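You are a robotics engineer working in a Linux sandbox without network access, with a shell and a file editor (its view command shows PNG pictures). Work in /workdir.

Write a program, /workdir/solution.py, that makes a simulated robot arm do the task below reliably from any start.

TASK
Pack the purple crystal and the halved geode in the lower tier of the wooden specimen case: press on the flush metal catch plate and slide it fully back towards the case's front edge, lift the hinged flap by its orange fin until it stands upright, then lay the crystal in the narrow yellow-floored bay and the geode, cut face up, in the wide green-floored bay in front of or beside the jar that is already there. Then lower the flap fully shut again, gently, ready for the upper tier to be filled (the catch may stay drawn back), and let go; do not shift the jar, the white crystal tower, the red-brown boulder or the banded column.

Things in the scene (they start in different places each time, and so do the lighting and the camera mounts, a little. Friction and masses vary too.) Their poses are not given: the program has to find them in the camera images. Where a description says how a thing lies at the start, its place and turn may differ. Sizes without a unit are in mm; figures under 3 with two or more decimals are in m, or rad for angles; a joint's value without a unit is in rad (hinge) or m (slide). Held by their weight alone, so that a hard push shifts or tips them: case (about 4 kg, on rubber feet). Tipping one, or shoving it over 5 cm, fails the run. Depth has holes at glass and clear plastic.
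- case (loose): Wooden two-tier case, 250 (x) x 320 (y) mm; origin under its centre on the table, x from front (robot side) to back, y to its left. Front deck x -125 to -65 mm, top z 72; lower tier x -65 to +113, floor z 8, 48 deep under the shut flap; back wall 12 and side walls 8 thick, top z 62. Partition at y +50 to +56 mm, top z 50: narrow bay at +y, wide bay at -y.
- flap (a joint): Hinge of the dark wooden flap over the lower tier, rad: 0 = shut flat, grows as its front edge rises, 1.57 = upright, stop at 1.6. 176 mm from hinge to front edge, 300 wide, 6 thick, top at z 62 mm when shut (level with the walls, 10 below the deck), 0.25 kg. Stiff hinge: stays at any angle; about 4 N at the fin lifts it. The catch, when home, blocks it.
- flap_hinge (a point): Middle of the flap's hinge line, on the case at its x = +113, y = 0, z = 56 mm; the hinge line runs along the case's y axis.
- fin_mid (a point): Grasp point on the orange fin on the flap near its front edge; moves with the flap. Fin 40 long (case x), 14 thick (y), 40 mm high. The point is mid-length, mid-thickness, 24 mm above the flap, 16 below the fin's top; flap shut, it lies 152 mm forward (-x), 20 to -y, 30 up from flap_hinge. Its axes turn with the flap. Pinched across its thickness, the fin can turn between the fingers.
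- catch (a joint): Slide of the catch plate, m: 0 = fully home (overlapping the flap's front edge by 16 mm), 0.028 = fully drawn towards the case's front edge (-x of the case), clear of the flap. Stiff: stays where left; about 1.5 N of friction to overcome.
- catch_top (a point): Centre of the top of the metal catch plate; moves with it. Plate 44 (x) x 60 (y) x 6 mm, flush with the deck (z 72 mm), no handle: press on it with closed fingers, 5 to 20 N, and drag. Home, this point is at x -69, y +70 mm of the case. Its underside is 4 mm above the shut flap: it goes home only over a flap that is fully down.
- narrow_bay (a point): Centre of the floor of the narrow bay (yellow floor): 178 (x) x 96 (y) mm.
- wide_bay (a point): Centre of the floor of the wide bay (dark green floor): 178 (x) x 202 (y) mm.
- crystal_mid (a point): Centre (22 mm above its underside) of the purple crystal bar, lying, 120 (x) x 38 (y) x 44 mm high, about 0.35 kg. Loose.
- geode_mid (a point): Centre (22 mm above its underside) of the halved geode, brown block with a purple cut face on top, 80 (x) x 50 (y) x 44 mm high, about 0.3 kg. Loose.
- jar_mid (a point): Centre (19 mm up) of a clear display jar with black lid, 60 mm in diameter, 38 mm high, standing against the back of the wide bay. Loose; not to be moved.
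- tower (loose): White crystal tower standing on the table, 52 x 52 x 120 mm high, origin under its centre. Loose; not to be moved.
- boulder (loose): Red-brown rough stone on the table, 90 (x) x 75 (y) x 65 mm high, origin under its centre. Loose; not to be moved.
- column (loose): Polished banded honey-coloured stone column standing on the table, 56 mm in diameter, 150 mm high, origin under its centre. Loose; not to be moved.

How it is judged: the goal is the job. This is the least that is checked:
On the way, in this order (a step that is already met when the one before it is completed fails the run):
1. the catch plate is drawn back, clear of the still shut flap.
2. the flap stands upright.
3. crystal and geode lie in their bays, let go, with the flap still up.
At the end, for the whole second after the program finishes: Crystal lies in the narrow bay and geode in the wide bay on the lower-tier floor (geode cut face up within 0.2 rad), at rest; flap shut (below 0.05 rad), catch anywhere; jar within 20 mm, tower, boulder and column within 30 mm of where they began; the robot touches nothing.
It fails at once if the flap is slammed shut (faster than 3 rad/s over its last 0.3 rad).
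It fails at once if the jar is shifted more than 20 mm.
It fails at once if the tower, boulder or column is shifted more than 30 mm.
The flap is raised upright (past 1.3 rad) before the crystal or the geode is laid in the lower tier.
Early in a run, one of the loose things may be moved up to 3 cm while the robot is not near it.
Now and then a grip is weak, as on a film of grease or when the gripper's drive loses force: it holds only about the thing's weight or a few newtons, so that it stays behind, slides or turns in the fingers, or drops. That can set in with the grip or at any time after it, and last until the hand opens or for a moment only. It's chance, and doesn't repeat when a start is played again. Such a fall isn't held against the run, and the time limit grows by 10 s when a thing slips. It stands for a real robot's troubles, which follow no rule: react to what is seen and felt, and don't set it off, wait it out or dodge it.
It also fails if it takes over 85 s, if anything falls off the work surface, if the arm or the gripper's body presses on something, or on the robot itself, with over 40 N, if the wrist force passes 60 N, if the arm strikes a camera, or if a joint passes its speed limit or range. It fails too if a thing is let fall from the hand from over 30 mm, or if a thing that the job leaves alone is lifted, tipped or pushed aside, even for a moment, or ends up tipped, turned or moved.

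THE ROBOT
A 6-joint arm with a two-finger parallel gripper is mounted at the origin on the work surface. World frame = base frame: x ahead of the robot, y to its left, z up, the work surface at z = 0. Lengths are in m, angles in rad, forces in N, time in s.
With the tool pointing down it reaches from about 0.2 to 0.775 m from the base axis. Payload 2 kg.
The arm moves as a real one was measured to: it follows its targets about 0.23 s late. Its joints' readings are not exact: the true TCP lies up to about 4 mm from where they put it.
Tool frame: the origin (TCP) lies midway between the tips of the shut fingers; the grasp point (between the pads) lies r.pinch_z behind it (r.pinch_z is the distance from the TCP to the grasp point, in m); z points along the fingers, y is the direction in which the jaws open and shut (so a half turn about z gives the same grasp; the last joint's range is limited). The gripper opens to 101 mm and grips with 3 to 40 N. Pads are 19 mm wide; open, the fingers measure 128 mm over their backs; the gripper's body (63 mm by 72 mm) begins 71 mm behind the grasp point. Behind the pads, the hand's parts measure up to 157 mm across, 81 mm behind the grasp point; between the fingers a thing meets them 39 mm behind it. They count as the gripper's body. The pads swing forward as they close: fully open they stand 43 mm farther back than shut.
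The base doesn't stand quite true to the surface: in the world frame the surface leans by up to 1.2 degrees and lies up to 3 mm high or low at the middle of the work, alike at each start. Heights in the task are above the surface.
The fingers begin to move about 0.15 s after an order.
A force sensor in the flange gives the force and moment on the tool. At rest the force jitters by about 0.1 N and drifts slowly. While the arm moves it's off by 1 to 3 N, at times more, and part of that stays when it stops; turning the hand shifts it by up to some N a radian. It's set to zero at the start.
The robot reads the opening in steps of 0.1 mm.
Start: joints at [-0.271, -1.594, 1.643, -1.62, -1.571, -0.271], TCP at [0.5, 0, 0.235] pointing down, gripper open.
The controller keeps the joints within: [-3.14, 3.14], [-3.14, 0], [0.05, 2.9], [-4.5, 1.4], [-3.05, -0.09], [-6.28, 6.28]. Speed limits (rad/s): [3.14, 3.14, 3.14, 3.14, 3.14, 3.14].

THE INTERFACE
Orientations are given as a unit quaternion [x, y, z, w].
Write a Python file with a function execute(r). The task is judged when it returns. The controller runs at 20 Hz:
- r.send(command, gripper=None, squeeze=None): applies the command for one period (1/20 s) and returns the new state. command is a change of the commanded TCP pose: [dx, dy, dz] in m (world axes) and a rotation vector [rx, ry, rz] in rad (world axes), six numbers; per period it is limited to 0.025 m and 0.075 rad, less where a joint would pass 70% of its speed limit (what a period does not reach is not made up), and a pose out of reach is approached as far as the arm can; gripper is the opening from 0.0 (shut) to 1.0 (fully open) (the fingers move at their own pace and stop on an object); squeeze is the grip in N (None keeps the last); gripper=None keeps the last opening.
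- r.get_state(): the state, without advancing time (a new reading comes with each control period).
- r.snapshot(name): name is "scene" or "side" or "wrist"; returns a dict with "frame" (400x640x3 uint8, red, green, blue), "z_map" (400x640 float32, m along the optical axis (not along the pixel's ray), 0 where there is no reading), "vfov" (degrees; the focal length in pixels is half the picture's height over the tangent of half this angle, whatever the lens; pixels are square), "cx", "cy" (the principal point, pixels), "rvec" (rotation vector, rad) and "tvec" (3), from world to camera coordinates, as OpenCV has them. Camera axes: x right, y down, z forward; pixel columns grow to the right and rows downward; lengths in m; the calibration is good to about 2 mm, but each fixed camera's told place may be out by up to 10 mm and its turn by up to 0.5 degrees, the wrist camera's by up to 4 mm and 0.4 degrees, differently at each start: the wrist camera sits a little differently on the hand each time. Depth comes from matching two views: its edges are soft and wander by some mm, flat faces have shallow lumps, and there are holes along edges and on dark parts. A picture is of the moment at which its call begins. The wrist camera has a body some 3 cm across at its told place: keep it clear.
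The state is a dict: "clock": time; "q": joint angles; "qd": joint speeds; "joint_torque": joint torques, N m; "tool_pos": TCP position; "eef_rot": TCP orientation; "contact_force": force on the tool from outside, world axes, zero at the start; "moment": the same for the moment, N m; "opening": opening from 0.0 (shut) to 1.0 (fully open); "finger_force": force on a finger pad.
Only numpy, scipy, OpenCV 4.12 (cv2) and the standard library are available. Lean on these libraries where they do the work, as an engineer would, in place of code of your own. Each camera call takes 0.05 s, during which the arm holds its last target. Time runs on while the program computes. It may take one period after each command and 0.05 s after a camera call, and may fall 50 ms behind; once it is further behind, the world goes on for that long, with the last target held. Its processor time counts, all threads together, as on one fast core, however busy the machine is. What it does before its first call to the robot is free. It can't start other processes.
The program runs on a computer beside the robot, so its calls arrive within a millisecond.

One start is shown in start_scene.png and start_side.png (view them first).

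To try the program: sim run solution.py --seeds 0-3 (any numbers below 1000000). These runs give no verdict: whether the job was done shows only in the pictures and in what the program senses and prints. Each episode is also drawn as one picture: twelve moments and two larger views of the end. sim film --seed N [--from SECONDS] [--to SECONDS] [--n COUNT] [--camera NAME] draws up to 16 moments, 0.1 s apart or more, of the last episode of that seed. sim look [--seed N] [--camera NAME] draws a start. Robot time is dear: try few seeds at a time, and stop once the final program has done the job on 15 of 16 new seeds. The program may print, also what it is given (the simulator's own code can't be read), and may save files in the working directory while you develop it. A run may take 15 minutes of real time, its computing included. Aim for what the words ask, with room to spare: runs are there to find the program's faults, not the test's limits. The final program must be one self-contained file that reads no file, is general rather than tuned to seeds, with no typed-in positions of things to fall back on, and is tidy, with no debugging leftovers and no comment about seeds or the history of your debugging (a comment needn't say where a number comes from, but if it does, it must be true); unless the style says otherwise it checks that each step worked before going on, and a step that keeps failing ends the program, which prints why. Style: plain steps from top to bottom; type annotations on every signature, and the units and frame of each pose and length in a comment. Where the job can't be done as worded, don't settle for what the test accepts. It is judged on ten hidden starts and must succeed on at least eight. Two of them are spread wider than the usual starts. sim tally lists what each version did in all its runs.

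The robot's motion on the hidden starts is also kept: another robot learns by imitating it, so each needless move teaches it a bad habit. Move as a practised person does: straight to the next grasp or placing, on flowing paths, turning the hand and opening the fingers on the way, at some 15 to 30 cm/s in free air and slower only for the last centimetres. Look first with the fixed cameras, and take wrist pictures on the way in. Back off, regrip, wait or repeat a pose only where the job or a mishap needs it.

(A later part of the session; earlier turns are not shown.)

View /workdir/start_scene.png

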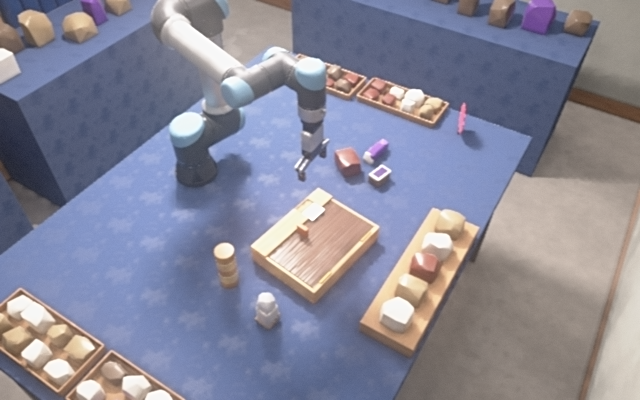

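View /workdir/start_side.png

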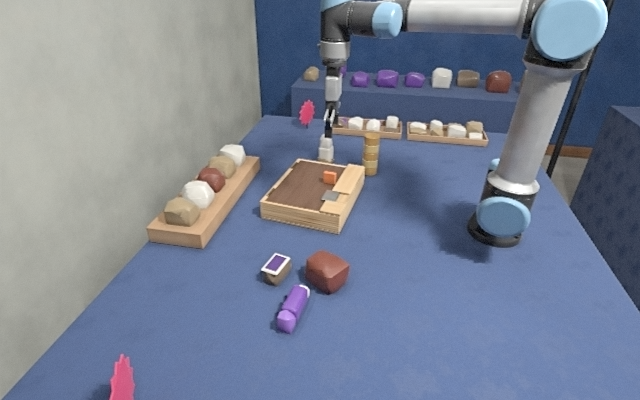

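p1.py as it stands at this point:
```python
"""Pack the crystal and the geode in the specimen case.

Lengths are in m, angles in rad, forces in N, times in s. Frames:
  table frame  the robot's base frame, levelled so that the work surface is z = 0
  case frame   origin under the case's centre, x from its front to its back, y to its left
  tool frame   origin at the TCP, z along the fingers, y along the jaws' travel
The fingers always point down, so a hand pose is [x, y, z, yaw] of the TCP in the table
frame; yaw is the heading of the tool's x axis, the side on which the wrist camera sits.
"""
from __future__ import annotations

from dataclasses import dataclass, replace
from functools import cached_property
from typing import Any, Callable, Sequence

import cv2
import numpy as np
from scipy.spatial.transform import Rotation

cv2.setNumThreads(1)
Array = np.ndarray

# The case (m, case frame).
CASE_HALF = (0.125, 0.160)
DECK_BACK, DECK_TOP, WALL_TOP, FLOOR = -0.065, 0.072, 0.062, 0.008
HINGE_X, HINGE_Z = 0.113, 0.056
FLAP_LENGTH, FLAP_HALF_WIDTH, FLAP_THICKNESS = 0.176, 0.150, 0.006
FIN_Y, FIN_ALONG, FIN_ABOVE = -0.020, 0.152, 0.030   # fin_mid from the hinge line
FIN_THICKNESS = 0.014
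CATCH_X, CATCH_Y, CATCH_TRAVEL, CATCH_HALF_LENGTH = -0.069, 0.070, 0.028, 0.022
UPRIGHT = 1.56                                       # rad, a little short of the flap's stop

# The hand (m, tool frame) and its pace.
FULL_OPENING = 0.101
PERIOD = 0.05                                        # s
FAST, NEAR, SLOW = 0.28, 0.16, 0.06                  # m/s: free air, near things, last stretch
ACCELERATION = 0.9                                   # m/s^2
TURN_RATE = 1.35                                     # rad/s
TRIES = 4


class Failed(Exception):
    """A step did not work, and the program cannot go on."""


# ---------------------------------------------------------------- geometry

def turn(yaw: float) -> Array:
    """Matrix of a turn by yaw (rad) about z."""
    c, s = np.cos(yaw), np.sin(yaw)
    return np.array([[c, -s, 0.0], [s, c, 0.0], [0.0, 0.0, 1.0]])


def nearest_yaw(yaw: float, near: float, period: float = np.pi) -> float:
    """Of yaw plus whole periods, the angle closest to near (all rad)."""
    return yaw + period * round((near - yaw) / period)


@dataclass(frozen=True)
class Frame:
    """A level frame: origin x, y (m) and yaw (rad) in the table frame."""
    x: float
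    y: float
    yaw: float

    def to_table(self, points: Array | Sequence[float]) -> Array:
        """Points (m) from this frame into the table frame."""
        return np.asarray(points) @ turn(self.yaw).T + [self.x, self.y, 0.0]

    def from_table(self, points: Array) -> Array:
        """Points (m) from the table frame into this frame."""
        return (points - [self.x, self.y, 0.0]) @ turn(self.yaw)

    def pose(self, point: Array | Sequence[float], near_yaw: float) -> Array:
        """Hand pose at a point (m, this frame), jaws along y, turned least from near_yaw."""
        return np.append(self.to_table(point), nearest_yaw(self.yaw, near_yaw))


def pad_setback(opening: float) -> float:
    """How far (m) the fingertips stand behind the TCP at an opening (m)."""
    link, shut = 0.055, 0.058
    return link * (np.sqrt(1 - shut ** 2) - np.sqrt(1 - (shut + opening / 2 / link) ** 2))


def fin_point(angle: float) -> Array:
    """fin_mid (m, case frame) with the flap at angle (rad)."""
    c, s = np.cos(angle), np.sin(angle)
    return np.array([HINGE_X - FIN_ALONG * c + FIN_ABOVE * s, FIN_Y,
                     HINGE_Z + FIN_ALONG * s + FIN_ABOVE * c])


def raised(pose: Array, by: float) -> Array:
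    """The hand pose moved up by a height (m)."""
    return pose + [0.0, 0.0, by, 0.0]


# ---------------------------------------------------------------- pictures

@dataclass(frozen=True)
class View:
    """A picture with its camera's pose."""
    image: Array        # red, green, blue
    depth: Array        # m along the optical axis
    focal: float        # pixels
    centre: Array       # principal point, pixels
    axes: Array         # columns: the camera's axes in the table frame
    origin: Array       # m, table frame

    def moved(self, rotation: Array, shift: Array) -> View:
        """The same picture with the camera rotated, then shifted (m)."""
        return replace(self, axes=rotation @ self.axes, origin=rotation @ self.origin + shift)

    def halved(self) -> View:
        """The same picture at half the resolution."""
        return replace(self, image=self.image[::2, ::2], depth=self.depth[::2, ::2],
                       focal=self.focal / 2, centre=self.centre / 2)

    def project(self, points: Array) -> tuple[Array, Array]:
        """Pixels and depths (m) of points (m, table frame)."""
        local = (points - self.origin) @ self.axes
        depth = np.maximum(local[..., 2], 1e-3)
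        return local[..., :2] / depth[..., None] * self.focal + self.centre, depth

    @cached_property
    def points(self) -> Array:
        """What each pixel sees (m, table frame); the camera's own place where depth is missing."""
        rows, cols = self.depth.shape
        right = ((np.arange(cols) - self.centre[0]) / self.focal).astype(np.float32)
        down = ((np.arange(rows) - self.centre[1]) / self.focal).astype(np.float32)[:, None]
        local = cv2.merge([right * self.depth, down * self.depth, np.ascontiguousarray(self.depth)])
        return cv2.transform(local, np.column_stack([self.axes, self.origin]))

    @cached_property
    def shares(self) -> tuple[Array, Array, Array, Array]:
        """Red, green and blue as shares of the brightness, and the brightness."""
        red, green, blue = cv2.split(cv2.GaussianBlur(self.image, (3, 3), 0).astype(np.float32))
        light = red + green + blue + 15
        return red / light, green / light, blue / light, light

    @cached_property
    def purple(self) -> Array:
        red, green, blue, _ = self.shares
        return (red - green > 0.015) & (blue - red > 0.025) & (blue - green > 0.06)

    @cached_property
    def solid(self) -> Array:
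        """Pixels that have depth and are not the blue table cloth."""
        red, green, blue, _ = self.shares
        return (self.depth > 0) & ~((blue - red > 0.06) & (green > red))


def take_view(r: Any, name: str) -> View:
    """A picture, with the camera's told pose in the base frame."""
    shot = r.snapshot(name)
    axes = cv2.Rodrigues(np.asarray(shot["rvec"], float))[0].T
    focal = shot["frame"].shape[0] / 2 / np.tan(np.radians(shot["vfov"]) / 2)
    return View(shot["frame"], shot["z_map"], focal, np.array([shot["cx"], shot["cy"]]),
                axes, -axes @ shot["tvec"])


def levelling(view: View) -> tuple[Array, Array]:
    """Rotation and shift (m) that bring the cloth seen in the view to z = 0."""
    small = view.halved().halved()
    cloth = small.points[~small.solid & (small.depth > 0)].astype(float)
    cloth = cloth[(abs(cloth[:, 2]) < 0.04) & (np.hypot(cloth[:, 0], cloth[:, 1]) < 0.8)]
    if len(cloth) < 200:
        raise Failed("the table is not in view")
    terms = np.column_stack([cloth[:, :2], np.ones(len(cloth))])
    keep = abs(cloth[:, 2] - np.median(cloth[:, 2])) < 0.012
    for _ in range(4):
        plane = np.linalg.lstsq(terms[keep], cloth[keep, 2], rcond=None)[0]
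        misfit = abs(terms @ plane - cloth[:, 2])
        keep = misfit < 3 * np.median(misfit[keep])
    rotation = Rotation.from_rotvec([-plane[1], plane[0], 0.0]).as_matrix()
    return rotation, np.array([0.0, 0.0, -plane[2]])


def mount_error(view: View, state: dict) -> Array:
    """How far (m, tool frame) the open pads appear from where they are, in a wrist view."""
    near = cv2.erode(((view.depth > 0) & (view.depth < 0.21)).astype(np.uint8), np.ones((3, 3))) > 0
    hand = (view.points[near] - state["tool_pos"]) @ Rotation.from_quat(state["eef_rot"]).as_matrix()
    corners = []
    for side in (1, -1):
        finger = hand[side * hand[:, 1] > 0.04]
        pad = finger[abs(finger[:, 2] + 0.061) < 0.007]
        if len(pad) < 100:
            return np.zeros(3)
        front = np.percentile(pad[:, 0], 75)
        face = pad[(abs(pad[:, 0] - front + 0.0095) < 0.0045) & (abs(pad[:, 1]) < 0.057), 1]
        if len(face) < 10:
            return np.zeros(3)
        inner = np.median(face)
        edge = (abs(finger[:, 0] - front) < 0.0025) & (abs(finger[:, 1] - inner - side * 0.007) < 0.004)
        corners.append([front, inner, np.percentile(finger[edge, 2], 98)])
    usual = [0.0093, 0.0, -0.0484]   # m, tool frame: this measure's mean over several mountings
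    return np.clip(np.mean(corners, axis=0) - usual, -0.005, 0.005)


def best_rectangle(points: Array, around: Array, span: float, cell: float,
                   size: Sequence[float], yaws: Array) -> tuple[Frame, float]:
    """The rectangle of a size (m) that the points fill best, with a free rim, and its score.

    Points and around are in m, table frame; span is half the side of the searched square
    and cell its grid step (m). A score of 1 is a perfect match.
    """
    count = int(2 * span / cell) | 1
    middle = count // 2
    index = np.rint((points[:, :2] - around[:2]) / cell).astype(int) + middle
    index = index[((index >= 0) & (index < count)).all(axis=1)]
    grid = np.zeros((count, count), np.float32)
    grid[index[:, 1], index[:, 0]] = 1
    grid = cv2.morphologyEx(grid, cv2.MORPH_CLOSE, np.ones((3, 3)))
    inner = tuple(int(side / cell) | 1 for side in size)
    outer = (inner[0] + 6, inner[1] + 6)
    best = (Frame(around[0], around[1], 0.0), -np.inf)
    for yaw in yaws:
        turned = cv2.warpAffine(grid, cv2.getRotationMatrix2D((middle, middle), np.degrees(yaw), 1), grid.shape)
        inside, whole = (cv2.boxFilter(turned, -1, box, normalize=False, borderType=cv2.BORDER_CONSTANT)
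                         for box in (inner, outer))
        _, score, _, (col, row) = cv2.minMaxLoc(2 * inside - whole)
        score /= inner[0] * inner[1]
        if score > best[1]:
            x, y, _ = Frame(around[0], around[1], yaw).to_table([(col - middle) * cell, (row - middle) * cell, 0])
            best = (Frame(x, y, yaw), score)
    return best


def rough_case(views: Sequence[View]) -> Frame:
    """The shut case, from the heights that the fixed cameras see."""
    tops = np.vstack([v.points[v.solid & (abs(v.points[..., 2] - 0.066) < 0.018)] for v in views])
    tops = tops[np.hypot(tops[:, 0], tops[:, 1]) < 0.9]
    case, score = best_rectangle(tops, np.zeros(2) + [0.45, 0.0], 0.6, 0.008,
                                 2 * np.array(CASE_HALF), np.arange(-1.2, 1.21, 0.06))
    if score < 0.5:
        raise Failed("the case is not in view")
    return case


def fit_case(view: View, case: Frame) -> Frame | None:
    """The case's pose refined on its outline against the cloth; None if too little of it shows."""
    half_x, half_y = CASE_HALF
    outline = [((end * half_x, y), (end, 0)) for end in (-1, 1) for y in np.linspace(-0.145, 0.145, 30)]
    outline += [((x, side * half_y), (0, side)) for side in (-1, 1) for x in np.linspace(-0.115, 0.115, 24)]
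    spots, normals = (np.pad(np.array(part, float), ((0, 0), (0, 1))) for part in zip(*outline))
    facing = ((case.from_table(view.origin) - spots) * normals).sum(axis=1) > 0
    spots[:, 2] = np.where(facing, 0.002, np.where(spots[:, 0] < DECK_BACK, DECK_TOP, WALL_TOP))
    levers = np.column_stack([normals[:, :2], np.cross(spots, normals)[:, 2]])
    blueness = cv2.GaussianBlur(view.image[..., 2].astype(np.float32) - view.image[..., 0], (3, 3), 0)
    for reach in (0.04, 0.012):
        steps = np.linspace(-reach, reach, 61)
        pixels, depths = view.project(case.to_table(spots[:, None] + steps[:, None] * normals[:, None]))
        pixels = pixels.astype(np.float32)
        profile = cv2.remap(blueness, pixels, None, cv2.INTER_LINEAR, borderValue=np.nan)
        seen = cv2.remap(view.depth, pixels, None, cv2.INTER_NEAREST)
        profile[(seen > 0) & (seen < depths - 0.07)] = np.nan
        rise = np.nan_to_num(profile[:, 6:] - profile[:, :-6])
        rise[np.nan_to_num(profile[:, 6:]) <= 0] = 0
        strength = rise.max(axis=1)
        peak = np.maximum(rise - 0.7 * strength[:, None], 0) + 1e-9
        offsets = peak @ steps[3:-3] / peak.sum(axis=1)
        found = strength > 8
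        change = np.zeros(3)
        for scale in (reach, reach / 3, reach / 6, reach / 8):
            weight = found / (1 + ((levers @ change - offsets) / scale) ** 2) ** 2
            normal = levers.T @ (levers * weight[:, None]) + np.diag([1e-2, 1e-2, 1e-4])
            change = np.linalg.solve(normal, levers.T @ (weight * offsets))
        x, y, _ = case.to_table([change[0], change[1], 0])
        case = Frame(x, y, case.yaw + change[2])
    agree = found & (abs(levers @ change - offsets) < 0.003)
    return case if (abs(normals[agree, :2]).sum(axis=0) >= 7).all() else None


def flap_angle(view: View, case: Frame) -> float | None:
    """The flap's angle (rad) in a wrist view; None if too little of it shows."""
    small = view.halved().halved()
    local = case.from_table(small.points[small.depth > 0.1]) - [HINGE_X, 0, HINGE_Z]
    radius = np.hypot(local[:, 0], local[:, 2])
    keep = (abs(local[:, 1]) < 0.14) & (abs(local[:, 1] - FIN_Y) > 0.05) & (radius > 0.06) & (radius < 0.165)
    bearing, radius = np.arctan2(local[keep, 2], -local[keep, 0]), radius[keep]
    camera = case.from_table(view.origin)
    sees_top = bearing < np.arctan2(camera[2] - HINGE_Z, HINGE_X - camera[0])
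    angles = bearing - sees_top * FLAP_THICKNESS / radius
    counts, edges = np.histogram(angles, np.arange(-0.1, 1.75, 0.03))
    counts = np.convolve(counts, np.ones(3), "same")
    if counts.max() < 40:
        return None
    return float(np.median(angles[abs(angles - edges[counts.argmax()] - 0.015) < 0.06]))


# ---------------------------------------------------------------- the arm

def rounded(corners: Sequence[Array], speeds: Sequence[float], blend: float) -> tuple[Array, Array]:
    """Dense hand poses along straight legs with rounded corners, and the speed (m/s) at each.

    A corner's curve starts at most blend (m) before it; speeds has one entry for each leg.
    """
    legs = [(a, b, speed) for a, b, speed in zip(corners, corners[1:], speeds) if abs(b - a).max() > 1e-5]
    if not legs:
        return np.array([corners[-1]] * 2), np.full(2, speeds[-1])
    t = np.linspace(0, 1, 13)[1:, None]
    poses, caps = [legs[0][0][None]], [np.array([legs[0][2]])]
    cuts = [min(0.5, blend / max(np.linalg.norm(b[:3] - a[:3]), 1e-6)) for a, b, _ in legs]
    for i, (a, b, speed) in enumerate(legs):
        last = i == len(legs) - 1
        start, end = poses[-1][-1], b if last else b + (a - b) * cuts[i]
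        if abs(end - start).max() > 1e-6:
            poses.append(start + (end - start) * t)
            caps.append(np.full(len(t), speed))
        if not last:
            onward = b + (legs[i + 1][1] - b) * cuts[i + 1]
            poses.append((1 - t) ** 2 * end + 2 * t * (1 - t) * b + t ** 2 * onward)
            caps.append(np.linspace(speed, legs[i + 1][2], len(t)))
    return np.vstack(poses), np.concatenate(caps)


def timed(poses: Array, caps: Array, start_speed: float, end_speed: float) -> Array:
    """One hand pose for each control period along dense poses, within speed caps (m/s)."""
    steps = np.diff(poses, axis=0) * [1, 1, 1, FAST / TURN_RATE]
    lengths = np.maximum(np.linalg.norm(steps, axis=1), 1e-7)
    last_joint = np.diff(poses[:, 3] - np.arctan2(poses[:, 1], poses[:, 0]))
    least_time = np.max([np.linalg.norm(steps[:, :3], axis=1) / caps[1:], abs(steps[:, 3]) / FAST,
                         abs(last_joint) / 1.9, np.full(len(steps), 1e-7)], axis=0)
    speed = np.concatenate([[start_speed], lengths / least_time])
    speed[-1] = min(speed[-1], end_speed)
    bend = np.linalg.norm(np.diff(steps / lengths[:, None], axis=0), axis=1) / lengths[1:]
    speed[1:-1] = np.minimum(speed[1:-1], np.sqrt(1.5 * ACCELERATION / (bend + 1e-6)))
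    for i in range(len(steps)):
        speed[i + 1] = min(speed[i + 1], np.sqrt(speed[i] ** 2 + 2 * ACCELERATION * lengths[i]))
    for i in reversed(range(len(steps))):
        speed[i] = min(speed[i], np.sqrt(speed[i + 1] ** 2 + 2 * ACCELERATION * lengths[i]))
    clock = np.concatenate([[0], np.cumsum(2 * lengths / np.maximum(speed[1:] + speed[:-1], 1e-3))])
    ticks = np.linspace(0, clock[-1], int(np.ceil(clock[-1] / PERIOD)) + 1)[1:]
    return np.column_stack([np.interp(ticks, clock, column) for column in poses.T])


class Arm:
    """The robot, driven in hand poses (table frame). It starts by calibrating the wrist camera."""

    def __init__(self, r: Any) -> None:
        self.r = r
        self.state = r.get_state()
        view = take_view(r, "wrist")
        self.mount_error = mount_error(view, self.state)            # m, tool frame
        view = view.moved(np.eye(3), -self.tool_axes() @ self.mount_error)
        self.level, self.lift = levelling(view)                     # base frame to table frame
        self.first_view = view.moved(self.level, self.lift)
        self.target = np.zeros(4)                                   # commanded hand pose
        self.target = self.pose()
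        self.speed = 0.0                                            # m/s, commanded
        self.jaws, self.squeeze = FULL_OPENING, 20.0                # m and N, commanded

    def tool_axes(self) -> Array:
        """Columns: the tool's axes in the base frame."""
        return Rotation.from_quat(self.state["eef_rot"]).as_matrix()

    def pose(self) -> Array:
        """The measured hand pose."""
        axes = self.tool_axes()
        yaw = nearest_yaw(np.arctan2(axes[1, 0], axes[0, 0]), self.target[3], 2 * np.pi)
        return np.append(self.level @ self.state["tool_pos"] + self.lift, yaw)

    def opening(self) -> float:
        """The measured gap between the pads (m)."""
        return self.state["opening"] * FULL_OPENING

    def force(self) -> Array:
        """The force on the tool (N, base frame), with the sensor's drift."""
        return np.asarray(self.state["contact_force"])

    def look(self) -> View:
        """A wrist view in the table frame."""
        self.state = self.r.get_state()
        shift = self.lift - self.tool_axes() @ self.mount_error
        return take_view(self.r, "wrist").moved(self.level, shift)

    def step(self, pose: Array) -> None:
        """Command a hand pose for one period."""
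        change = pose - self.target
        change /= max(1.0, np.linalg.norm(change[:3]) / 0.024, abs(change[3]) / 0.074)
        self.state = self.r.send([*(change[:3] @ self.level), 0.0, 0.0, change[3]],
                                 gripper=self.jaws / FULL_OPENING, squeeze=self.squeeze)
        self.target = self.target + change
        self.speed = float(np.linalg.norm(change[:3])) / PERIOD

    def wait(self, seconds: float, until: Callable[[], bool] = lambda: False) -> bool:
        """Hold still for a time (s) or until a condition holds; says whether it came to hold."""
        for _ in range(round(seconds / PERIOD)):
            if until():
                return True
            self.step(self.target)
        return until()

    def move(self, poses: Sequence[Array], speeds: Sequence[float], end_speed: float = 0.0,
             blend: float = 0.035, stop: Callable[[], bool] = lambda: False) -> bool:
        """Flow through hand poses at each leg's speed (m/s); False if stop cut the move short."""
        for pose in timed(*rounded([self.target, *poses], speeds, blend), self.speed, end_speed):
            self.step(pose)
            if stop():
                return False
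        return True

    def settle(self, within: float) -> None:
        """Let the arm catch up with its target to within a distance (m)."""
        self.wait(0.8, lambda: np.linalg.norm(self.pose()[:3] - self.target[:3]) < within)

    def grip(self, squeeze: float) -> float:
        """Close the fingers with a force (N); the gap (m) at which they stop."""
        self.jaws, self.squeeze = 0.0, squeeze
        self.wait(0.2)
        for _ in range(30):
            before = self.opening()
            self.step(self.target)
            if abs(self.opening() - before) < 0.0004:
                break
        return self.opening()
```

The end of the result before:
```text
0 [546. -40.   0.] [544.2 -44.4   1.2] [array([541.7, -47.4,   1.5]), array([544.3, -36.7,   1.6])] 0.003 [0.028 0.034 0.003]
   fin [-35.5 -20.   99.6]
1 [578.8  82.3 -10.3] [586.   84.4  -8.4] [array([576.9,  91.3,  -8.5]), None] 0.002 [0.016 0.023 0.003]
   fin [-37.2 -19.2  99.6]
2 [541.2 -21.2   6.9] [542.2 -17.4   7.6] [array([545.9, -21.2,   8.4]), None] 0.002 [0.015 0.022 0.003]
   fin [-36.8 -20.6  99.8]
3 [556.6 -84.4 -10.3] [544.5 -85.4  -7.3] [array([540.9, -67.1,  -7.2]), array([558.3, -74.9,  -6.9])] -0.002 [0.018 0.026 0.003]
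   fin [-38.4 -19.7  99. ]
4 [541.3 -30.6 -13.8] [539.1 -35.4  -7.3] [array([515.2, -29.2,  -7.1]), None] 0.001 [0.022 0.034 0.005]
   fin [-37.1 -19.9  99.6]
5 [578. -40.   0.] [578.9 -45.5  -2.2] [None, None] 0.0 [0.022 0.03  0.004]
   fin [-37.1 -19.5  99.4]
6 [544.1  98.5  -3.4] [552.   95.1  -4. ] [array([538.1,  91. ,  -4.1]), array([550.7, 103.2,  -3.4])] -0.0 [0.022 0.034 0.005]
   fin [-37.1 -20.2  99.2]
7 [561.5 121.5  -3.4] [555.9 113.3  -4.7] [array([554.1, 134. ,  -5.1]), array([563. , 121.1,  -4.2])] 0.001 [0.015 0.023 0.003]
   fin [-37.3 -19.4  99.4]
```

```bash
cd /workdir; sed 's/^    return case if (abs(normals.*/    print("    ",[(int(found[a:b].sum()),int(agree[a:b].sum()),round(float(np.median(strength[a:b]))),round(1e3*np.median((levers@change-offsets)[a:b]),1).item()) for a,b in((0,30),(30,60),(60,84),(84,108))]);return case/' p1.py > p1d.py; sed 's/from p1 /from p1d /' t1.py > t1d.py; python3 t1d.py
```

```text
     [(30, 30, 43, -0.0), (0, 0, 0, -0.4), (17, 16, 49, -2.2), (18, 17, 57, -1.2)]
     [(30, 30, 12, -0.9), (30, 0, 16, -7.0), (22, 0, 10, -7.5), (24, 22, 11, -0.4)]
     [(30, 22, 12, -2.6), (30, 30, 16, -2.3), (0, 0, 6, -10.3), (24, 24, 11, -0.0)]
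0 [546. -40.   0.] [544.2 -44.4   1.2] [array([541.7, -47.4,   1.5]), array([544.3, -36.7,   1.6])] 0.003 [0.022 0.037 0.006]
   fin [-35.5 -20.   99.6]
     [(28, 28, 50, 0.1), (0, 0, 0, -0.4), (16, 16, 50, 0.0), (0, 0, 0, -0.0)]
     [(24, 24, 10, 0.2), (2, 0, 7, -11.6), (0, 0, 7, -8.7), (13, 13, 8, -0.5)]
     [(30, 0, 15, -3.4), (30, 0, 13, -4.1), (2, 0, 7, -11.0), (24, 24, 12, -0.0)]
1 [578.8  82.3 -10.3] [586.   84.4  -8.4] [array([576.9,  91.3,  -8.5]), array([584.8,  86.9,  -8.3])] 0.002 [0.019 0.03  0.005]
   fin [-37.2 -19.2  99.6]
     [(30, 30, 46, 0.0), (0, 0, 0, -0.5), (16, 15, 42, -2.0), (20, 18, 52, -0.6)]
     [(30, 21, 13, -2.4), (30, 12, 13, -3.5), (24, 24, 10, -0.2), (15, 0, 10, -5.3)]
     [(26, 0, 11, -5.5), (30, 24, 10, -2.3), (0, 0, 3, -7.2), (0, 0, 6, -2.2)]
2 [541.2 -21.2   6.9] [542.2 -17.4   7.6] [array([545.9, -21.2,   8.4]), array([541.2, -19.7,   8.3])] 0.002 [0.019 0.029 0.005]
   fin [-36.8 -20.6  99.8]
     [(30, 30, 52, 0.0), (0, 0, 0, -0.0), (16, 15, 45, -0.0), (16, 16, 58, -0.2)]
     [(30, 0, 15, -5.1), (30, 30, 13, -1.1), (15, 0, 10, -8.4), (24, 24, 12, -0.1)]
     [(30, 11, 10, -3.2), (30, 1, 15, -3.7), (0, 0, 0, -1.7), (24, 24, 11, 0.0)]
3 [556.6 -84.4 -10.3] [544.5 -85.4  -7.3] [array([540.9, -67.1,  -7.2]), array([558.3, -74.9,  -6.9])] -0.002 [0.018 0.03  0.005]
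   fin [-38.4 -19.7  99. ]
     [(30, 30, 46, -0.0), (0, 0, 0, 1.0), (21, 20, 53, -0.5), (16, 15, 44, -0.9)]
     [(30, 30, 13, -0.3), (19, 0, 8, -10.8), (24, 24, 12, -0.1), (24, 0, 10, -11.6)]
     [(30, 30, 12, -0.3), (30, 0, 12, -8.3), (0, 0, 0, -0.0), (0, 0, 5, -0.5)]
4 [541.3 -30.6 -13.8] [539.1 -35.4  -7.3] [array([515.2, -29.2,  -7.1]), array([538.9, -39.2,  -7.2])] 0.001 [0.019 0.029 0.005]
   fin [-37.1 -19.9  99.6]
     [(30, 30, 50, -0.0), (0, 0, 0, -0.3), (15, 15, 60, -0.3), (14, 14, 47, -0.3)]
     [(11, 11, 8, -0.1), (0, 0, 4, -6.2), (0, 0, 4, -3.1), (0, 0, 5, -4.0)]
     [(0, 0, 6, -5.9), (6, 6, 8, 0.4), (0, 0, 4, -4.4), (0, 0, 4, -4.3)]
5 [578. -40.   0.] [578.9 -45.5  -2.2] [array([574.8, -44.4,  -2. ]), array([581.2, -44.7,  -2.4])] 0.0 [0.019 0.032 0.005]
   fin [-37.1 -19.5  99.4]
     [(30, 30, 51, 0.0), (0, 0, 0, -0.2), (18, 18, 51, 0.1), (0, 0, 0, -0.3)]
     [(30, 26, 12, -1.5), (29, 0, 9, -7.3), (9, 9, 8, -0.6), (9, 0, 6, -7.0)]
     [(30, 30, 12, -0.8), (30, 30, 17, -0.8), (5, 0, 8, -7.1), (8, 8, 0, 5.3)]
6 [544.1  98.5  -3.4] [552.   95.1  -4. ] [array([538.1,  91. ,  -4.1]), array([550.7, 103.2,  -3.4])] -0.0 [0.021 0.034 0.005]
   fin [-37.1 -20.2  99.2]
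     [(28, 28, 48, -0.0), (0, 0, 0, -0.6), (18, 18, 52, 0.1), (0, 0, 0, -0.3)]
     [(30, 0, 13, -12.6), (30, 30, 15, -0.1), (2, 0, 7, -13.4), (22, 22, 11, -0.0)]
     [(21, 0, 9, -4.7), (30, 30, 18, -0.3), (16, 0, 8, -7.5), (24, 24, 13, -0.0)]
7 [561.5 121.5  -3.4] [555.9 113.3  -4.7] [array([554.1, 134. ,  -5.1]), array([563. , 121.1,  -4.2])] 0.001 [0.013 0.02  0.003]
   fin [-37.3 -19.4  99.4]
```

```bash
cd /workdir; python3 - <<'E'
s=open('p1.py').read()
s=s.replace('''    for reach in (0.04, 0.012):
''','''    pixel = np.linalg.norm(case.from_table(view.origin)) / view.focal   # m on the case
    for reach in (max(0.04, 15 * pixel), 15 * pixel):
''')
s=s.replace('''        rise[np.nan_to_num(profile[:, 6:]) <= 0] = 0
''','''        rise[~(profile[:, np.minimum(np.arange(55) + 12, 60)] > 0)] = 0
''')
s=s.replace("(reach, reach / 3, reach / 6, reach / 8)","(reach, reach / 3, reach / 6, 2 * pixel)").replace("offsets) < 0.003)","offsets) < 0.002 + pixel)")
open('p1.py','w').write(s)
E
sed 's/^    return case if (abs(normals.*/    print("    ",[(int(found[a:b].sum()),int(agree[a:b].sum()),round(float(np.median(strength[a:b]))),round(1e3*np.median((levers@change-offsets)[a:b]),1).item()) for a,b in((0,30),(30,60),(60,84),(84,108))]);return case/' p1.py > p1d.py; python3 t1d.py
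```

```text
     [(30, 30, 51, 0.0), (0, 0, 0, 0.2), (17, 16, 57, -1.5), (18, 17, 68, -1.2)]
     [(30, 30, 45, -2.7), (30, 30, 60, -2.5), (24, 24, 38, -0.7), (24, 23, 41, -0.1)]
     [(30, 21, 44, -3.2), (30, 30, 60, -1.6), (24, 13, 23, -4.2), (24, 24, 42, -2.6)]
0 [546. -40.   0.] [544.8 -44.7   1.2] [array([544.2, -50.8,   1.4]), array([543.8, -41.9,   1.2])] 0.003 [0.022 0.036 0.006]
   fin [-36.1 -19.7  99.6]
     [(28, 28, 60, 0.0), (0, 0, 0, -0.0), (16, 16, 60, -0.0), (0, 0, 0, 0.4)]
     [(27, 25, 40, -1.6), (30, 30, 33, -1.3), (24, 24, 27, -1.2), (24, 24, 32, -2.1)]
     [(30, 30, 49, -2.1), (30, 30, 46, -2.1), (22, 20, 23, -4.3), (24, 24, 42, -2.6)]
1 [578.8  82.3 -10.3] [586.5  84.8  -8.4] [array([580.1,  86.8,  -8.7]), array([584.2,  81.9,  -8.3])] 0.002 [0.02  0.029 0.005]
   fin [-37.6 -19.7  99.6]
     [(30, 30, 54, 0.0), (0, 0, 0, 0.0), (16, 16, 50, -1.0), (20, 19, 62, -0.7)]
     [(30, 28, 49, -1.1), (30, 30, 48, -1.4), (24, 24, 36, -1.2), (24, 18, 40, -1.0)]
     [(30, 30, 40, -1.7), (30, 30, 35, -1.5), (16, 14, 12, -3.1), (20, 20, 24, -2.6)]
2 [541.2 -21.2   6.9] [542.8 -17.6   7.7] [array([544.6, -18.7,   7.7]), array([540.4, -22.7,   7.5])] 0.002 [0.018 0.028 0.004]
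   fin [-37.4 -20.2  99.8]
     [(30, 30, 62, -0.0), (0, 0, 0, 0.3), (16, 16, 55, 0.3), (16, 16, 68, 0.2)]
     [(30, 30, 55, -1.4), (30, 30, 47, -1.3), (17, 15, 38, -2.2), (24, 24, 46, -1.1)]
     [(30, 30, 38, -2.6), (30, 30, 56, -2.3), (15, 1, 20, -7.1), (24, 24, 45, -1.2)]
3 [556.6 -84.4 -10.3] [544.8 -85.2  -7.3] [array([538.5, -70. ,  -7.1]), array([557.4, -79.5,  -7.3])] -0.002 [0.017 0.026 0.004]
   fin [-38.7 -19.8  99. ]
     [(30, 30, 55, -0.0), (0, 0, 0, 1.6), (21, 19, 63, -0.4), (16, 16, 52, -0.5)]
     [(30, 30, 49, -3.4), (30, 30, 31, -2.5), (24, 24, 46, -3.3), (24, 23, 39, -4.1)]
     [(30, 29, 46, -3.1), (30, 30, 43, -3.0), (10, 0, 0, 0.5), (24, 24, 21, -0.3)]
4 [541.3 -30.6 -13.8] [539.6 -35.3  -7.2] [array([520.4, -24.9,  -7.1]), array([542.1, -41.2,  -7. ])] 0.001 [0.017 0.026 0.004]
   fin [-37.6 -20.1  99.6]
     [(30, 30, 58, 0.0), (0, 0, 0, -0.1), (15, 15, 70, -0.1), (14, 14, 55, -0.1)]
     [(30, 30, 30, 0.7), (30, 30, 16, 0.9), (24, 24, 16, -1.8), (24, 23, 20, -2.3)]
     [(30, 30, 22, -2.4), (30, 30, 29, -2.3), (24, 23, 14, -3.6), (24, 24, 14, -3.4)]
5 [578. -40.   0.] [579.2 -45.6  -2.2] [array([576.8, -45.1,  -1.6]), array([577.1, -44.1,  -2.5])] -0.0 [0.016 0.026 0.004]
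   fin [-37.4 -19.5  99.4]
     [(30, 30, 62, -0.0), (0, 0, 0, 0.0), (18, 18, 62, -0.0), (0, 0, 0, 0.0)]
     [(30, 30, 45, -2.5), (30, 30, 35, -2.9), (24, 24, 32, -1.5), (17, 10, 25, -2.6)]
     [(30, 30, 41, -0.3), (30, 30, 56, -0.4), (24, 23, 27, -0.8), (8, 8, 0, -0.1)]
6 [544.1  98.5  -3.4] [552.2  95.4  -4. ] [array([540. ,  93.5,  -3.6]), array([549.7,  99.2,  -3.8])] -0.0 [0.017 0.026 0.004]
   fin [-37.3 -20.5  99.2]
     [(28, 28, 60, 0.0), (0, 0, 0, -0.1), (18, 18, 63, -0.0), (0, 0, 0, 0.3)]
     [(30, 30, 54, -3.5), (30, 30, 59, -3.0), (24, 24, 27, -3.9), (24, 21, 45, -4.2)]
     [(30, 30, 30, -1.1), (30, 30, 61, -1.1), (24, 23, 29, -2.5), (24, 24, 43, -2.0)]
7 [561.5 121.5  -3.4] [556.4 113.9  -4.7] [array([547.8, 127.1,  -5. ]), array([560.7, 118.6,  -4.4])] 0.001 [0.018 0.028 0.004]
   fin [-37.8 -20.   99.4]
```

```bash
cd /workdir; sed -i 's|offsets = peak @ steps\[3:-3\] / peak.sum(axis=1)|offsets = peak @ steps[3:-3] / peak.sum(axis=1) - 0.7 * pixel    # blur fattens the wood|' p1.py
cat > log.py <<'E'

# ---- development wrapper
import pickle as _pk, time as _t
class _Log:
    def __init__(s,r): s.r=r;s.L=[];s.S=[];s.pinch_z=r.pinch_z
    def get_state(s): return s.r.get_state()
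    def send(s,c,gripper=None,squeeze=None):
        st=s.r.send(c,gripper=gripper,squeeze=squeeze);s.L.append((list(c),gripper,st));return st
    def snapshot(s,n):
        st=s.r.get_state();x=s.r.snapshot(n);s.S.append((n,st,x));return x
_ex=execute
def execute(r):
    l=_Log(r)
    try: _ex(l)
    finally:
        key='%d'%(abs(l.S[1][2]['tvec'][0])*1e5)
        print('log',key)
        _pk.dump((l.L,l.S),open(f'logs/{key}.pkl','wb'))
E
mkdir -p logs; cat p1.py - log.py > e1.py <<'E'

def execute(r):
    arm=Arm(r);vs=[take_view(r,n) for n in('scene','side')];vs=[v.moved(*levelling(v)) for v in vs]
    case=fit_case(arm.first_view,rough_case(vs));print(case)
    def pr(t): print(t,round(arm.state['clock'],2),(case.from_table(arm.target[:3])*1e3).round(1),(case.from_table(arm.pose()[:3])*1e3).round(1),arm.force().round(1),round(arm.opening()*1e3,1),round(arm.state['finger_force'],1));return False
    top=case.pose([CATCH_X,CATCH_Y,DECK_TOP],0)
    arm.jaws=0
    arm.move([raised(top,.04),raised(top,.005)],[FAST,NEAR]);arm.settle(.002)
    f0=arm.force()
    arm.move([raised(top,-.008)],[.008],stop=lambda:pr('dn') or arm.force()[2]-f0[2]>4)
    arm.wait(.5,lambda:pr('w'))
    d=np.append(turn(case.yaw)@[-.033,0,0],0)
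    arm.move([arm.target+d],[.05],stop=lambda:pr('drag'));arm.wait(.4,lambda:pr('w'))
    fin=lambda a:case.pose(fin_point(a)-[0,0,.014],0)
    arm.move([raised(arm.target,.045)],[NEAR]);arm.jaws=.04;arm.wait(.2);arm.look()
    arm.move([raised(fin(0),.045),fin(0)],[FAST,.1]);arm.settle(.003);arm.look();pr('pre')
    arm.grip(12);pr('grip')
    an=np.linspace(0,UPRIGHT,17)[1:]
    arm.move([fin(a) for a in an],[.15]*16,stop=lambda:pr('arc'));arm.wait(.5,lambda:pr('w'))
    arm.jaws=.04;arm.wait(.4);print(flap_angle(arm.look(),case))
    r.snapshot('scene');r.snapshot('side')
    p=case.pose([.0,0,.26],0);p[3]+=np.pi
    arm.move([raised(arm.target,.065),p],[NEAR,FAST]);arm.settle(.002);print(flap_angle(arm.look(),case))
E
sim run e1.py --seeds 0
```

```text
seed 0: ran (14.35 s)
  peaks (forces smoothed over 0.04 s; joint_speed as a share of its limit): {'wrist_N': 20.0, 'joint_speed': 0.42}
  printed:
    Frame(x=np.float64(0.5873667696047731), y=np.float64(0.08545956558151291), yaw=np.float64(-0.14643088752425074))
    dn 1.75 [-69.   70.   76.8] [-69.   69.8  77.9] [ 1.2  0.2 -0.4] -0.0 0.0
    dn 1.8 [-69.   70.   76.6] [-69.   69.8  77.6] [ 0.8  0.1 -0.1] -0.0 0.0
    dn 1.85 [-69.   70.   76.4] [-69.   69.9  77.3] [ 1.1  0.3 -0.2] -0.0 0.0
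    dn 1.9 [-69.   70.   76.2] [-69.   69.9  77.1] [ 1.   0.2 -0.1] -0.0 0.0
    dn 1.95 [-69.  70.  76.] [-69.   70.   76.9] [1.3 0.1 0. ] -0.0 0.0
    dn 2.0 [-69.   70.   75.7] [-69.   70.   76.7] [ 0.9 -0.2  0.2] -0.0 0.0
    dn 2.05 [-69.   70.   75.3] [-69.   70.   76.5] [ 1.  -0.1 -0.3] -0.0 0.0
    dn 2.1 [-69.   70.   74.9] [-69.   70.   76.3] [ 0.8 -0.   0. ] -0.0 0.0
    dn 2.15 [-69.   70.   74.5] [-69.  70.  76.] [ 0.6  0.3 -0.5] -0.0 0.0
    dn 2.2 [-69.   70.   74.1] [-69.   70.   75.7] [ 0.4  0.  -0.1] -0.0 0.0
    dn 2.25 [-69.   70.   73.7] [-69.   70.   75.3] [ 0.5  0.2 -0. ] -0.0 0.0
    dn 2.3 [-69.   70.   73.3] [-69.  70.  75.] [0.4 0.5 0.1] -0.0 0.0
    dn 2.35 [-69.   70.   72.9] [-69.   70.   74.6] [ 0.7 -0.1  0. ] -0.0 0.0
    dn 2.4 [-69.   70.   72.5] [-69.   70.   74.2] [ 0.5  0.2 -0.2] -0.0 0.0
    dn 2.45 [-69.   70.   72.1] [-69.   70.   73.8] [ 0.4  0.4 -0.2] -0.0 0.0
    dn 2.5 [-69.   70.   71.7] [-69.   70.   73.5] [ 0.4 -0.1  0.1] -0.0 0.0
    dn 2.55 [-69.   70.   71.3] [-69.   70.   73.1] [ 0.6 -0.2 -0.2] -0.0 0.0
    dn 2.6 [-69.   70.   70.9] [-69.   70.   72.7] [ 0.6 -0.2  0.1] -0.0 0.0
    dn 2.65 [-69.   70.   70.5] [-69.   70.   72.3] [ 1.1 -0.  -0. ] -0.0 0.0
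    dn 2.7 [-69.   70.   70.1] [-69.   70.   71.9] [ 0.8  0.3 -0.2] -0.0 0.0
    dn 2.75 [-69.   70.   69.7] [-69.   70.   71.5] [ 0.5  0.1 -0.2] -0.0 0.0
    dn 2.8 [-69.   70.   69.3] [-69.   70.   71.1] [ 1.  -0.1 -0.2] -0.0 0.0
    dn 2.85 [-69.   70.   68.9] [-68.9  70.   70.8] [-1.1 -0.9  7.3] 0.0 3.6
    w 2.85 [-69.   70.   68.9] [-68.9  70.   70.8] [-1.1 -0.9  7.3] 0.0 3.6
    w 2.9 [-69.   70.   68.9] [-68.6  70.   70.8] [-0.6 -1.2 10.8] 0.0 5.3
    w 2.95 [-69.   70.   68.9] [-68.4  70.   70.7] [-0.8 -1.1 13.8] 0.0 6.8
    w 3.0 [-69.   70.   68.9] [-68.2  70.   70.7] [-1.  -1.9 15.9] 0.0 7.9
    w 3.05 [-69.   70.   68.9] [-68.1  70.   70.6] [-0.8 -1.6 17.3] 0.0 8.6
    w 3.1 [-69.   70.   68.9] [-68.   70.   70.6] [-0.7 -1.2 18.2] 0.0 9.1
    w 3.15 [-69.   70.   68.9] [-67.9  70.   70.6] [-0.7 -1.7 18.4] 0.0 9.4
    w 3.2 [-69.   70.   68.9] [-67.8  70.   70.6] [-1.  -1.9 19.2] 0.0 9.6
    w 3.25 [-69.   70.   68.9] [-67.8  70.   70.6] [-0.8 -1.9 19.6] 0.0 9.8
    w 3.3 [-69.   70.   68.9] [-67.8  70.   70.6] [-0.8 -1.7 19.6] 0.0 9.8
    w 3.35 [-69.   70.   68.9] [-67.8  70.   70.6] [-0.8 -1.8 20.2] 0.0 9.9
    drag 3.4 [-70.2  70.   68.9] [-67.8  70.   70.6] [-0.9 -1.8 19.9] 0.0 9.9
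    drag 3.45 [-71.4  70.   68.9] [-67.8  70.   70.6] [ 0.3 -1.8 19.1] 0.0 9.5
    drag 3.5 [-73.5  70.   68.9] [-67.9  70.   70.6] [ 2.4 -1.5 17.4] 0.0 8.7
    drag 3.55 [-75.9  70.   68.9] [-68.4  70.   70.6] [ 2.5 -2.1 17.6] 0.0 8.9
    drag 3.6 [-78.3  70.   68.9] [-69.4  70.   70.6] [ 1.9 -1.7 17.3] 0.0 9.0
    drag 3.65 [-80.7  70.   68.9] [-70.8  70.   70.5] [ 2.1 -1.9 17. ] 0.0 8.7
    drag 3.7 [-83.1  70.   68.9] [-72.4  70.   70.5] [ 2.3 -2.1 17.5] 0.0 8.7
    drag 3.75 [-85.5  70.   68.9] [-74.3  70.   70.5] [ 2.4 -1.9 16.9] 0.0 8.8
    drag 3.8 [-87.9  70.   68.9] [-76.4  70.   70.6] [ 2.7 -2.4 17.9] 0.0 8.8
    drag 3.85 [-90.3  70.   68.9] [-78.5  70.   70.6] [ 2.7 -2.3 17.9] 0.0 8.9
    drag 3.9 [-92.7  70.   68.9] [-80.8  70.   70.6] [ 2.6 -2.7 17. ] 0.0 8.9
    drag 3.95 [-95.1  70.   68.9] [-83.1  70.   70.6] [ 2.3 -1.8 17.5] 0.0 9.0
    drag 4.0 [-97.5  70.   68.9] [-85.4  70.   70.6] [ 1.5 -1.6 17.9] 0.0 9.1
    drag 4.05 [-99.6  70.   68.9] [-87.8  70.   70.6] [ 2.5 -2.2 18.1] 0.0 9.1
    drag 4.1 [-100.8   70.    68.9] [-90.1  70.   70.6] [ 2.5 -2.7 18.3] 0.0 9.2
    drag 4.15 [-102.    70.    68.9] [-92.4  70.   70.6] [ 2.2 -2.6 18.4] 0.0 9.3
    w 4.15 [-102.    70.    68.9] [-92.4  70.   70.6] [ 2.2 -2.6 18.4] 0.0 9.3
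    w 4.2 [-102.    70.    68.9] [-94.4  70.   70.6] [ 2.6 -2.7 19.1] 0.0 9.3
    w 4.25 [-102.    70.    68.9] [-95.8  70.   70.7] [11.5 -3.1 10.7] 0.0 5.1
    w 4.3 [-102.    70.    68.9] [-96.8  70.   70.7] [11.8 -2.4 11.1] 0.0 5.5
    w 4.35 [-102.    70.    68.9] [-97.6  70.   70.7] [12.  -2.5 11. ] 0.0 5.8
    w 4.4 [-102.    70.    68.9] [-98.2  70.1  70.7] [11.5 -1.9 11.4] 0.0 5.8
    w 4.45 [-102.    70.    68.9] [-98.6  70.1  70.7] [12.3 -1.7 11.1] 0.0 5.8
    w 4.5 [-102.    70.    68.9] [-98.9  70.1  70.7] [12.4 -2.  11.5] 0.0 5.9
    w 4.55 [-102.    70.    68.9] [-99.1  70.1  70.7] [12.5 -1.7 11.6] 0.0 5.9
    pre 6.55 [-39. -20.  72.] [-39.2 -19.7  74.5] [ 0.1 -0.6 -0.1] 39.9 0.0
    grip 7.05 [-39. -20.  72.] [-39.  -20.5  72.2] [-2.1 -3.3  4.3] 13.6 14.4
    arc 7.1 [-38.7 -20.   73.1] [-38.9 -20.5  72.2] [-2.3 -2.8  4.2] 13.6 14.4
    arc 7.15 [-37.9 -20.   76.3] [-39.  -20.5  72.3] [-1.8 -3.1  2.5] 13.6 14.2
    arc 7.2 [-36.6 -20.   81.6] [-39.  -20.5  72.5] [ 0.3 -2.9 -4.3] 13.6 13.3
    arc 7.25 [-34.6 -20.   88.5] [-38.9 -20.5  73.3] [ 1.4 -3.1 -6.7] 13.6 13.0
    arc 7.3 [-32.2 -20.   95.5] [-38.4 -20.5  75.3] [ 1.7 -3.4 -6.9] 13.6 13.0
    arc 7.35 [-29.5 -20.  102.4] [-37.5 -20.5  78.6] [ 1.6 -3.  -5.5] 13.6 12.9
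    arc 7.4 [-26.4 -20.  109.1] [-36.1 -20.4  83. ] [-0.4 -2.5 -4.8] 13.6 12.9
    arc 7.45 [-23.1 -20.  115.7] [-34.4 -20.4  88.2] [-1.2 -1.6 -5.6] 13.6 12.9
    arc 7.5 [-19.4 -20.  122.2] [-32.2 -20.4  93.9] [-1.4 -2.1 -5. ] 13.6 12.9
    arc 7.55 [-15.4 -20.  128.4] [-29.7 -20.4  99.9] [-0.5 -1.8 -5.5] 13.6 12.8
    arc 7.6 [-11.1 -20.  134.4] [-26.8 -20.3 106.1] [-1.  -1.7 -6.1] 13.6 12.8
    arc 7.65 [ -6.6 -20.  140.3] [-23.5 -20.3 112.3] [-1.6 -2.4 -5.8] 13.6 12.7
    arc 7.7 [ -1.7 -20.  145.9] [-20.  -20.3 118.6] [-0.4 -1.  -6.7] 13.6 12.6
    arc 7.75 [  3.4 -20.  151.2] [-16.1 -20.2 124.7] [-0.9 -1.1 -5.7] 13.6 12.5
    arc 7.8 [  8.7 -20.  156.3] [-12.  -20.2 130.6] [ 1.  -0.3 -6.4] 13.6 12.4
    arc 7.85 [ 14.3 -20.  161.2] [ -7.5 -20.2 136.4] [ 1.4 -0.7 -6.4] 13.6 12.3
    arc 7.9 [ 20.1 -20.  165.8] [ -2.9 -20.1 142.1] [ 0.7  0.6 -6.2] 13.6 12.3
    arc 7.95 [ 26.1 -20.  170.1] [  2.1 -20.1 147.5] [-0.  -0.  -6.5] 13.6 12.2
    arc 8.0 [ 32.4 -20.  174.1] [  7.2 -20.1 152.6] [-0.7 -0.5 -7. ] 13.6 12.2
    arc 8.05 [ 38.8 -20.  177.8] [ 12.6 -20.  157.6] [-0.3  0.8 -7.9] 13.6 12.2
    arc 8.1 [ 45.3 -20.  181.2] [ 18.3 -20.  162.2] [-0.2  0.6 -6. ] 13.6 12.2
    arc 8.15 [ 52.1 -20.  184.3] [ 24.1 -20.  166.6] [-2.  -0.3 -6.6] 13.6 12.2
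    arc 8.2 [ 58.9 -20.  187. ] [ 30.2 -20.  170.8] [-2.1  1.2 -5.8] 13.6 12.2
    arc 8.25 [ 65.9 -20.  189.4] [ 36.4 -19.9 174.6] [-1.1 -0.1 -5.7] 13.6 12.2
    arc 8.3 [ 73.  -20.  191.5] [ 42.8 -19.9 178.1] [-0.9  0.5 -5.4] 13.6 12.3
    arc 8.35 [ 80.2 -20.  193.2] [ 49.5 -19.9 181.4] [-3.1 -0.3 -4.1] 13.6 12.3
    arc 8.4 [ 87.5 -20.  194.6] [ 56.2 -19.9 184.3] [-2.4  0.9 -3.4] 13.6 12.3
    arc 8.45 [ 94.8 -20.  195.7] [ 63.1 -19.8 186.9] [-3.8  1.3 -3.5] 13.6 12.4
    arc 8.5 [102.2 -20.  196.4] [ 70.1 -19.8 189.2] [-2.8  1.9 -3.5] 13.6 12.4
    arc 8.55 [109.6 -20.  196.7] [ 77.2 -19.8 191.1] [-2.8  1.2 -3.4] 13.6 12.5
    arc 8.6 [117.  -20.  196.7] [ 84.4 -19.8 192.7] [-2.7  0.9 -3. ] 13.6 12.6
    arc 8.65 [124.4 -20.  196.3] [ 91.6 -19.8 194. ] [-3.3 -0.5 -2.9] 13.6 12.6
    arc 8.7 [131.6 -20.  195.6] [ 99.  -19.7 194.9] [-3.4  0.9 -0.6] 13.6 12.7
    arc 8.75 [137.  -20.  194.9] [106.3 -19.7 195.5] [-2.   2.4 -0.1] 13.6 12.8
    arc 8.8 [140.3 -20.  194.5] [113.5 -19.7 195.7] [-2.3  2.4 -0.2] 13.6 12.9
    arc 8.85 [141.4 -20.  194.3] [120.3 -19.7 195.7] [-3.6  2.7 -0.3] 13.6 13.0
    w 8.85 [141.4 -20.  194.3] [120.3 -19.7 195.7] [-3.6  2.7 -0.3] 13.6 13.0
    w 8.9 [141.4 -20.  194.3] [126.1 -19.7 195.4] [-2.4  1.5  0.5] 13.6 13.1
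    w 8.95 [141.4 -20.  194.3] [130.6 -19.7 195. ] [-4.   1.5  0.4] 13.6 13.1
    w 9.0 [141.4 -20.  194.3] [133.9 -19.7 194.7] [-2.6  1.7  1.1] 13.6 13.1
    w 9.05 [141.4 -20.  194.3] [136.2 -19.7 194.5] [-3.2  1.6  0.4] 13.6 13.1
    w 9.1 [141.4 -20.  194.3] [137.8 -19.7 194.3] [-3.1  2.2 -0. ] 13.6 13.1
    w 9.15 [141.4 -20.  194.3] [138.8 -19.7 194.2] [-2.5  2.2 -0.2] 13.6 13.0
    w 9.2 [141.4 -20.  194.3] [139.5 -19.7 194.1] [-2.7  1.9 -0.7] 13.6 13.0
    w 9.25 [141.4 -20.  194.3] [140.  -19.7 194. ] [-3.   2.2 -0.4] 13.6 13.0
    w 9.3 [141.4 -20.  194.3] [140.3 -19.7 194. ] [-2.9  2.  -0.7] 13.6 13.0
    w 9.35 [141.4 -20.  194.3] [140.5 -19.7 194. ] [-2.8  2.2 -0.7] 13.6 12.9
    1.4668224472571092
    1.4822299297541182
    log 45089
seed 0 drawn, picture: /workdir/pics/film_10_0.png
1 run
```

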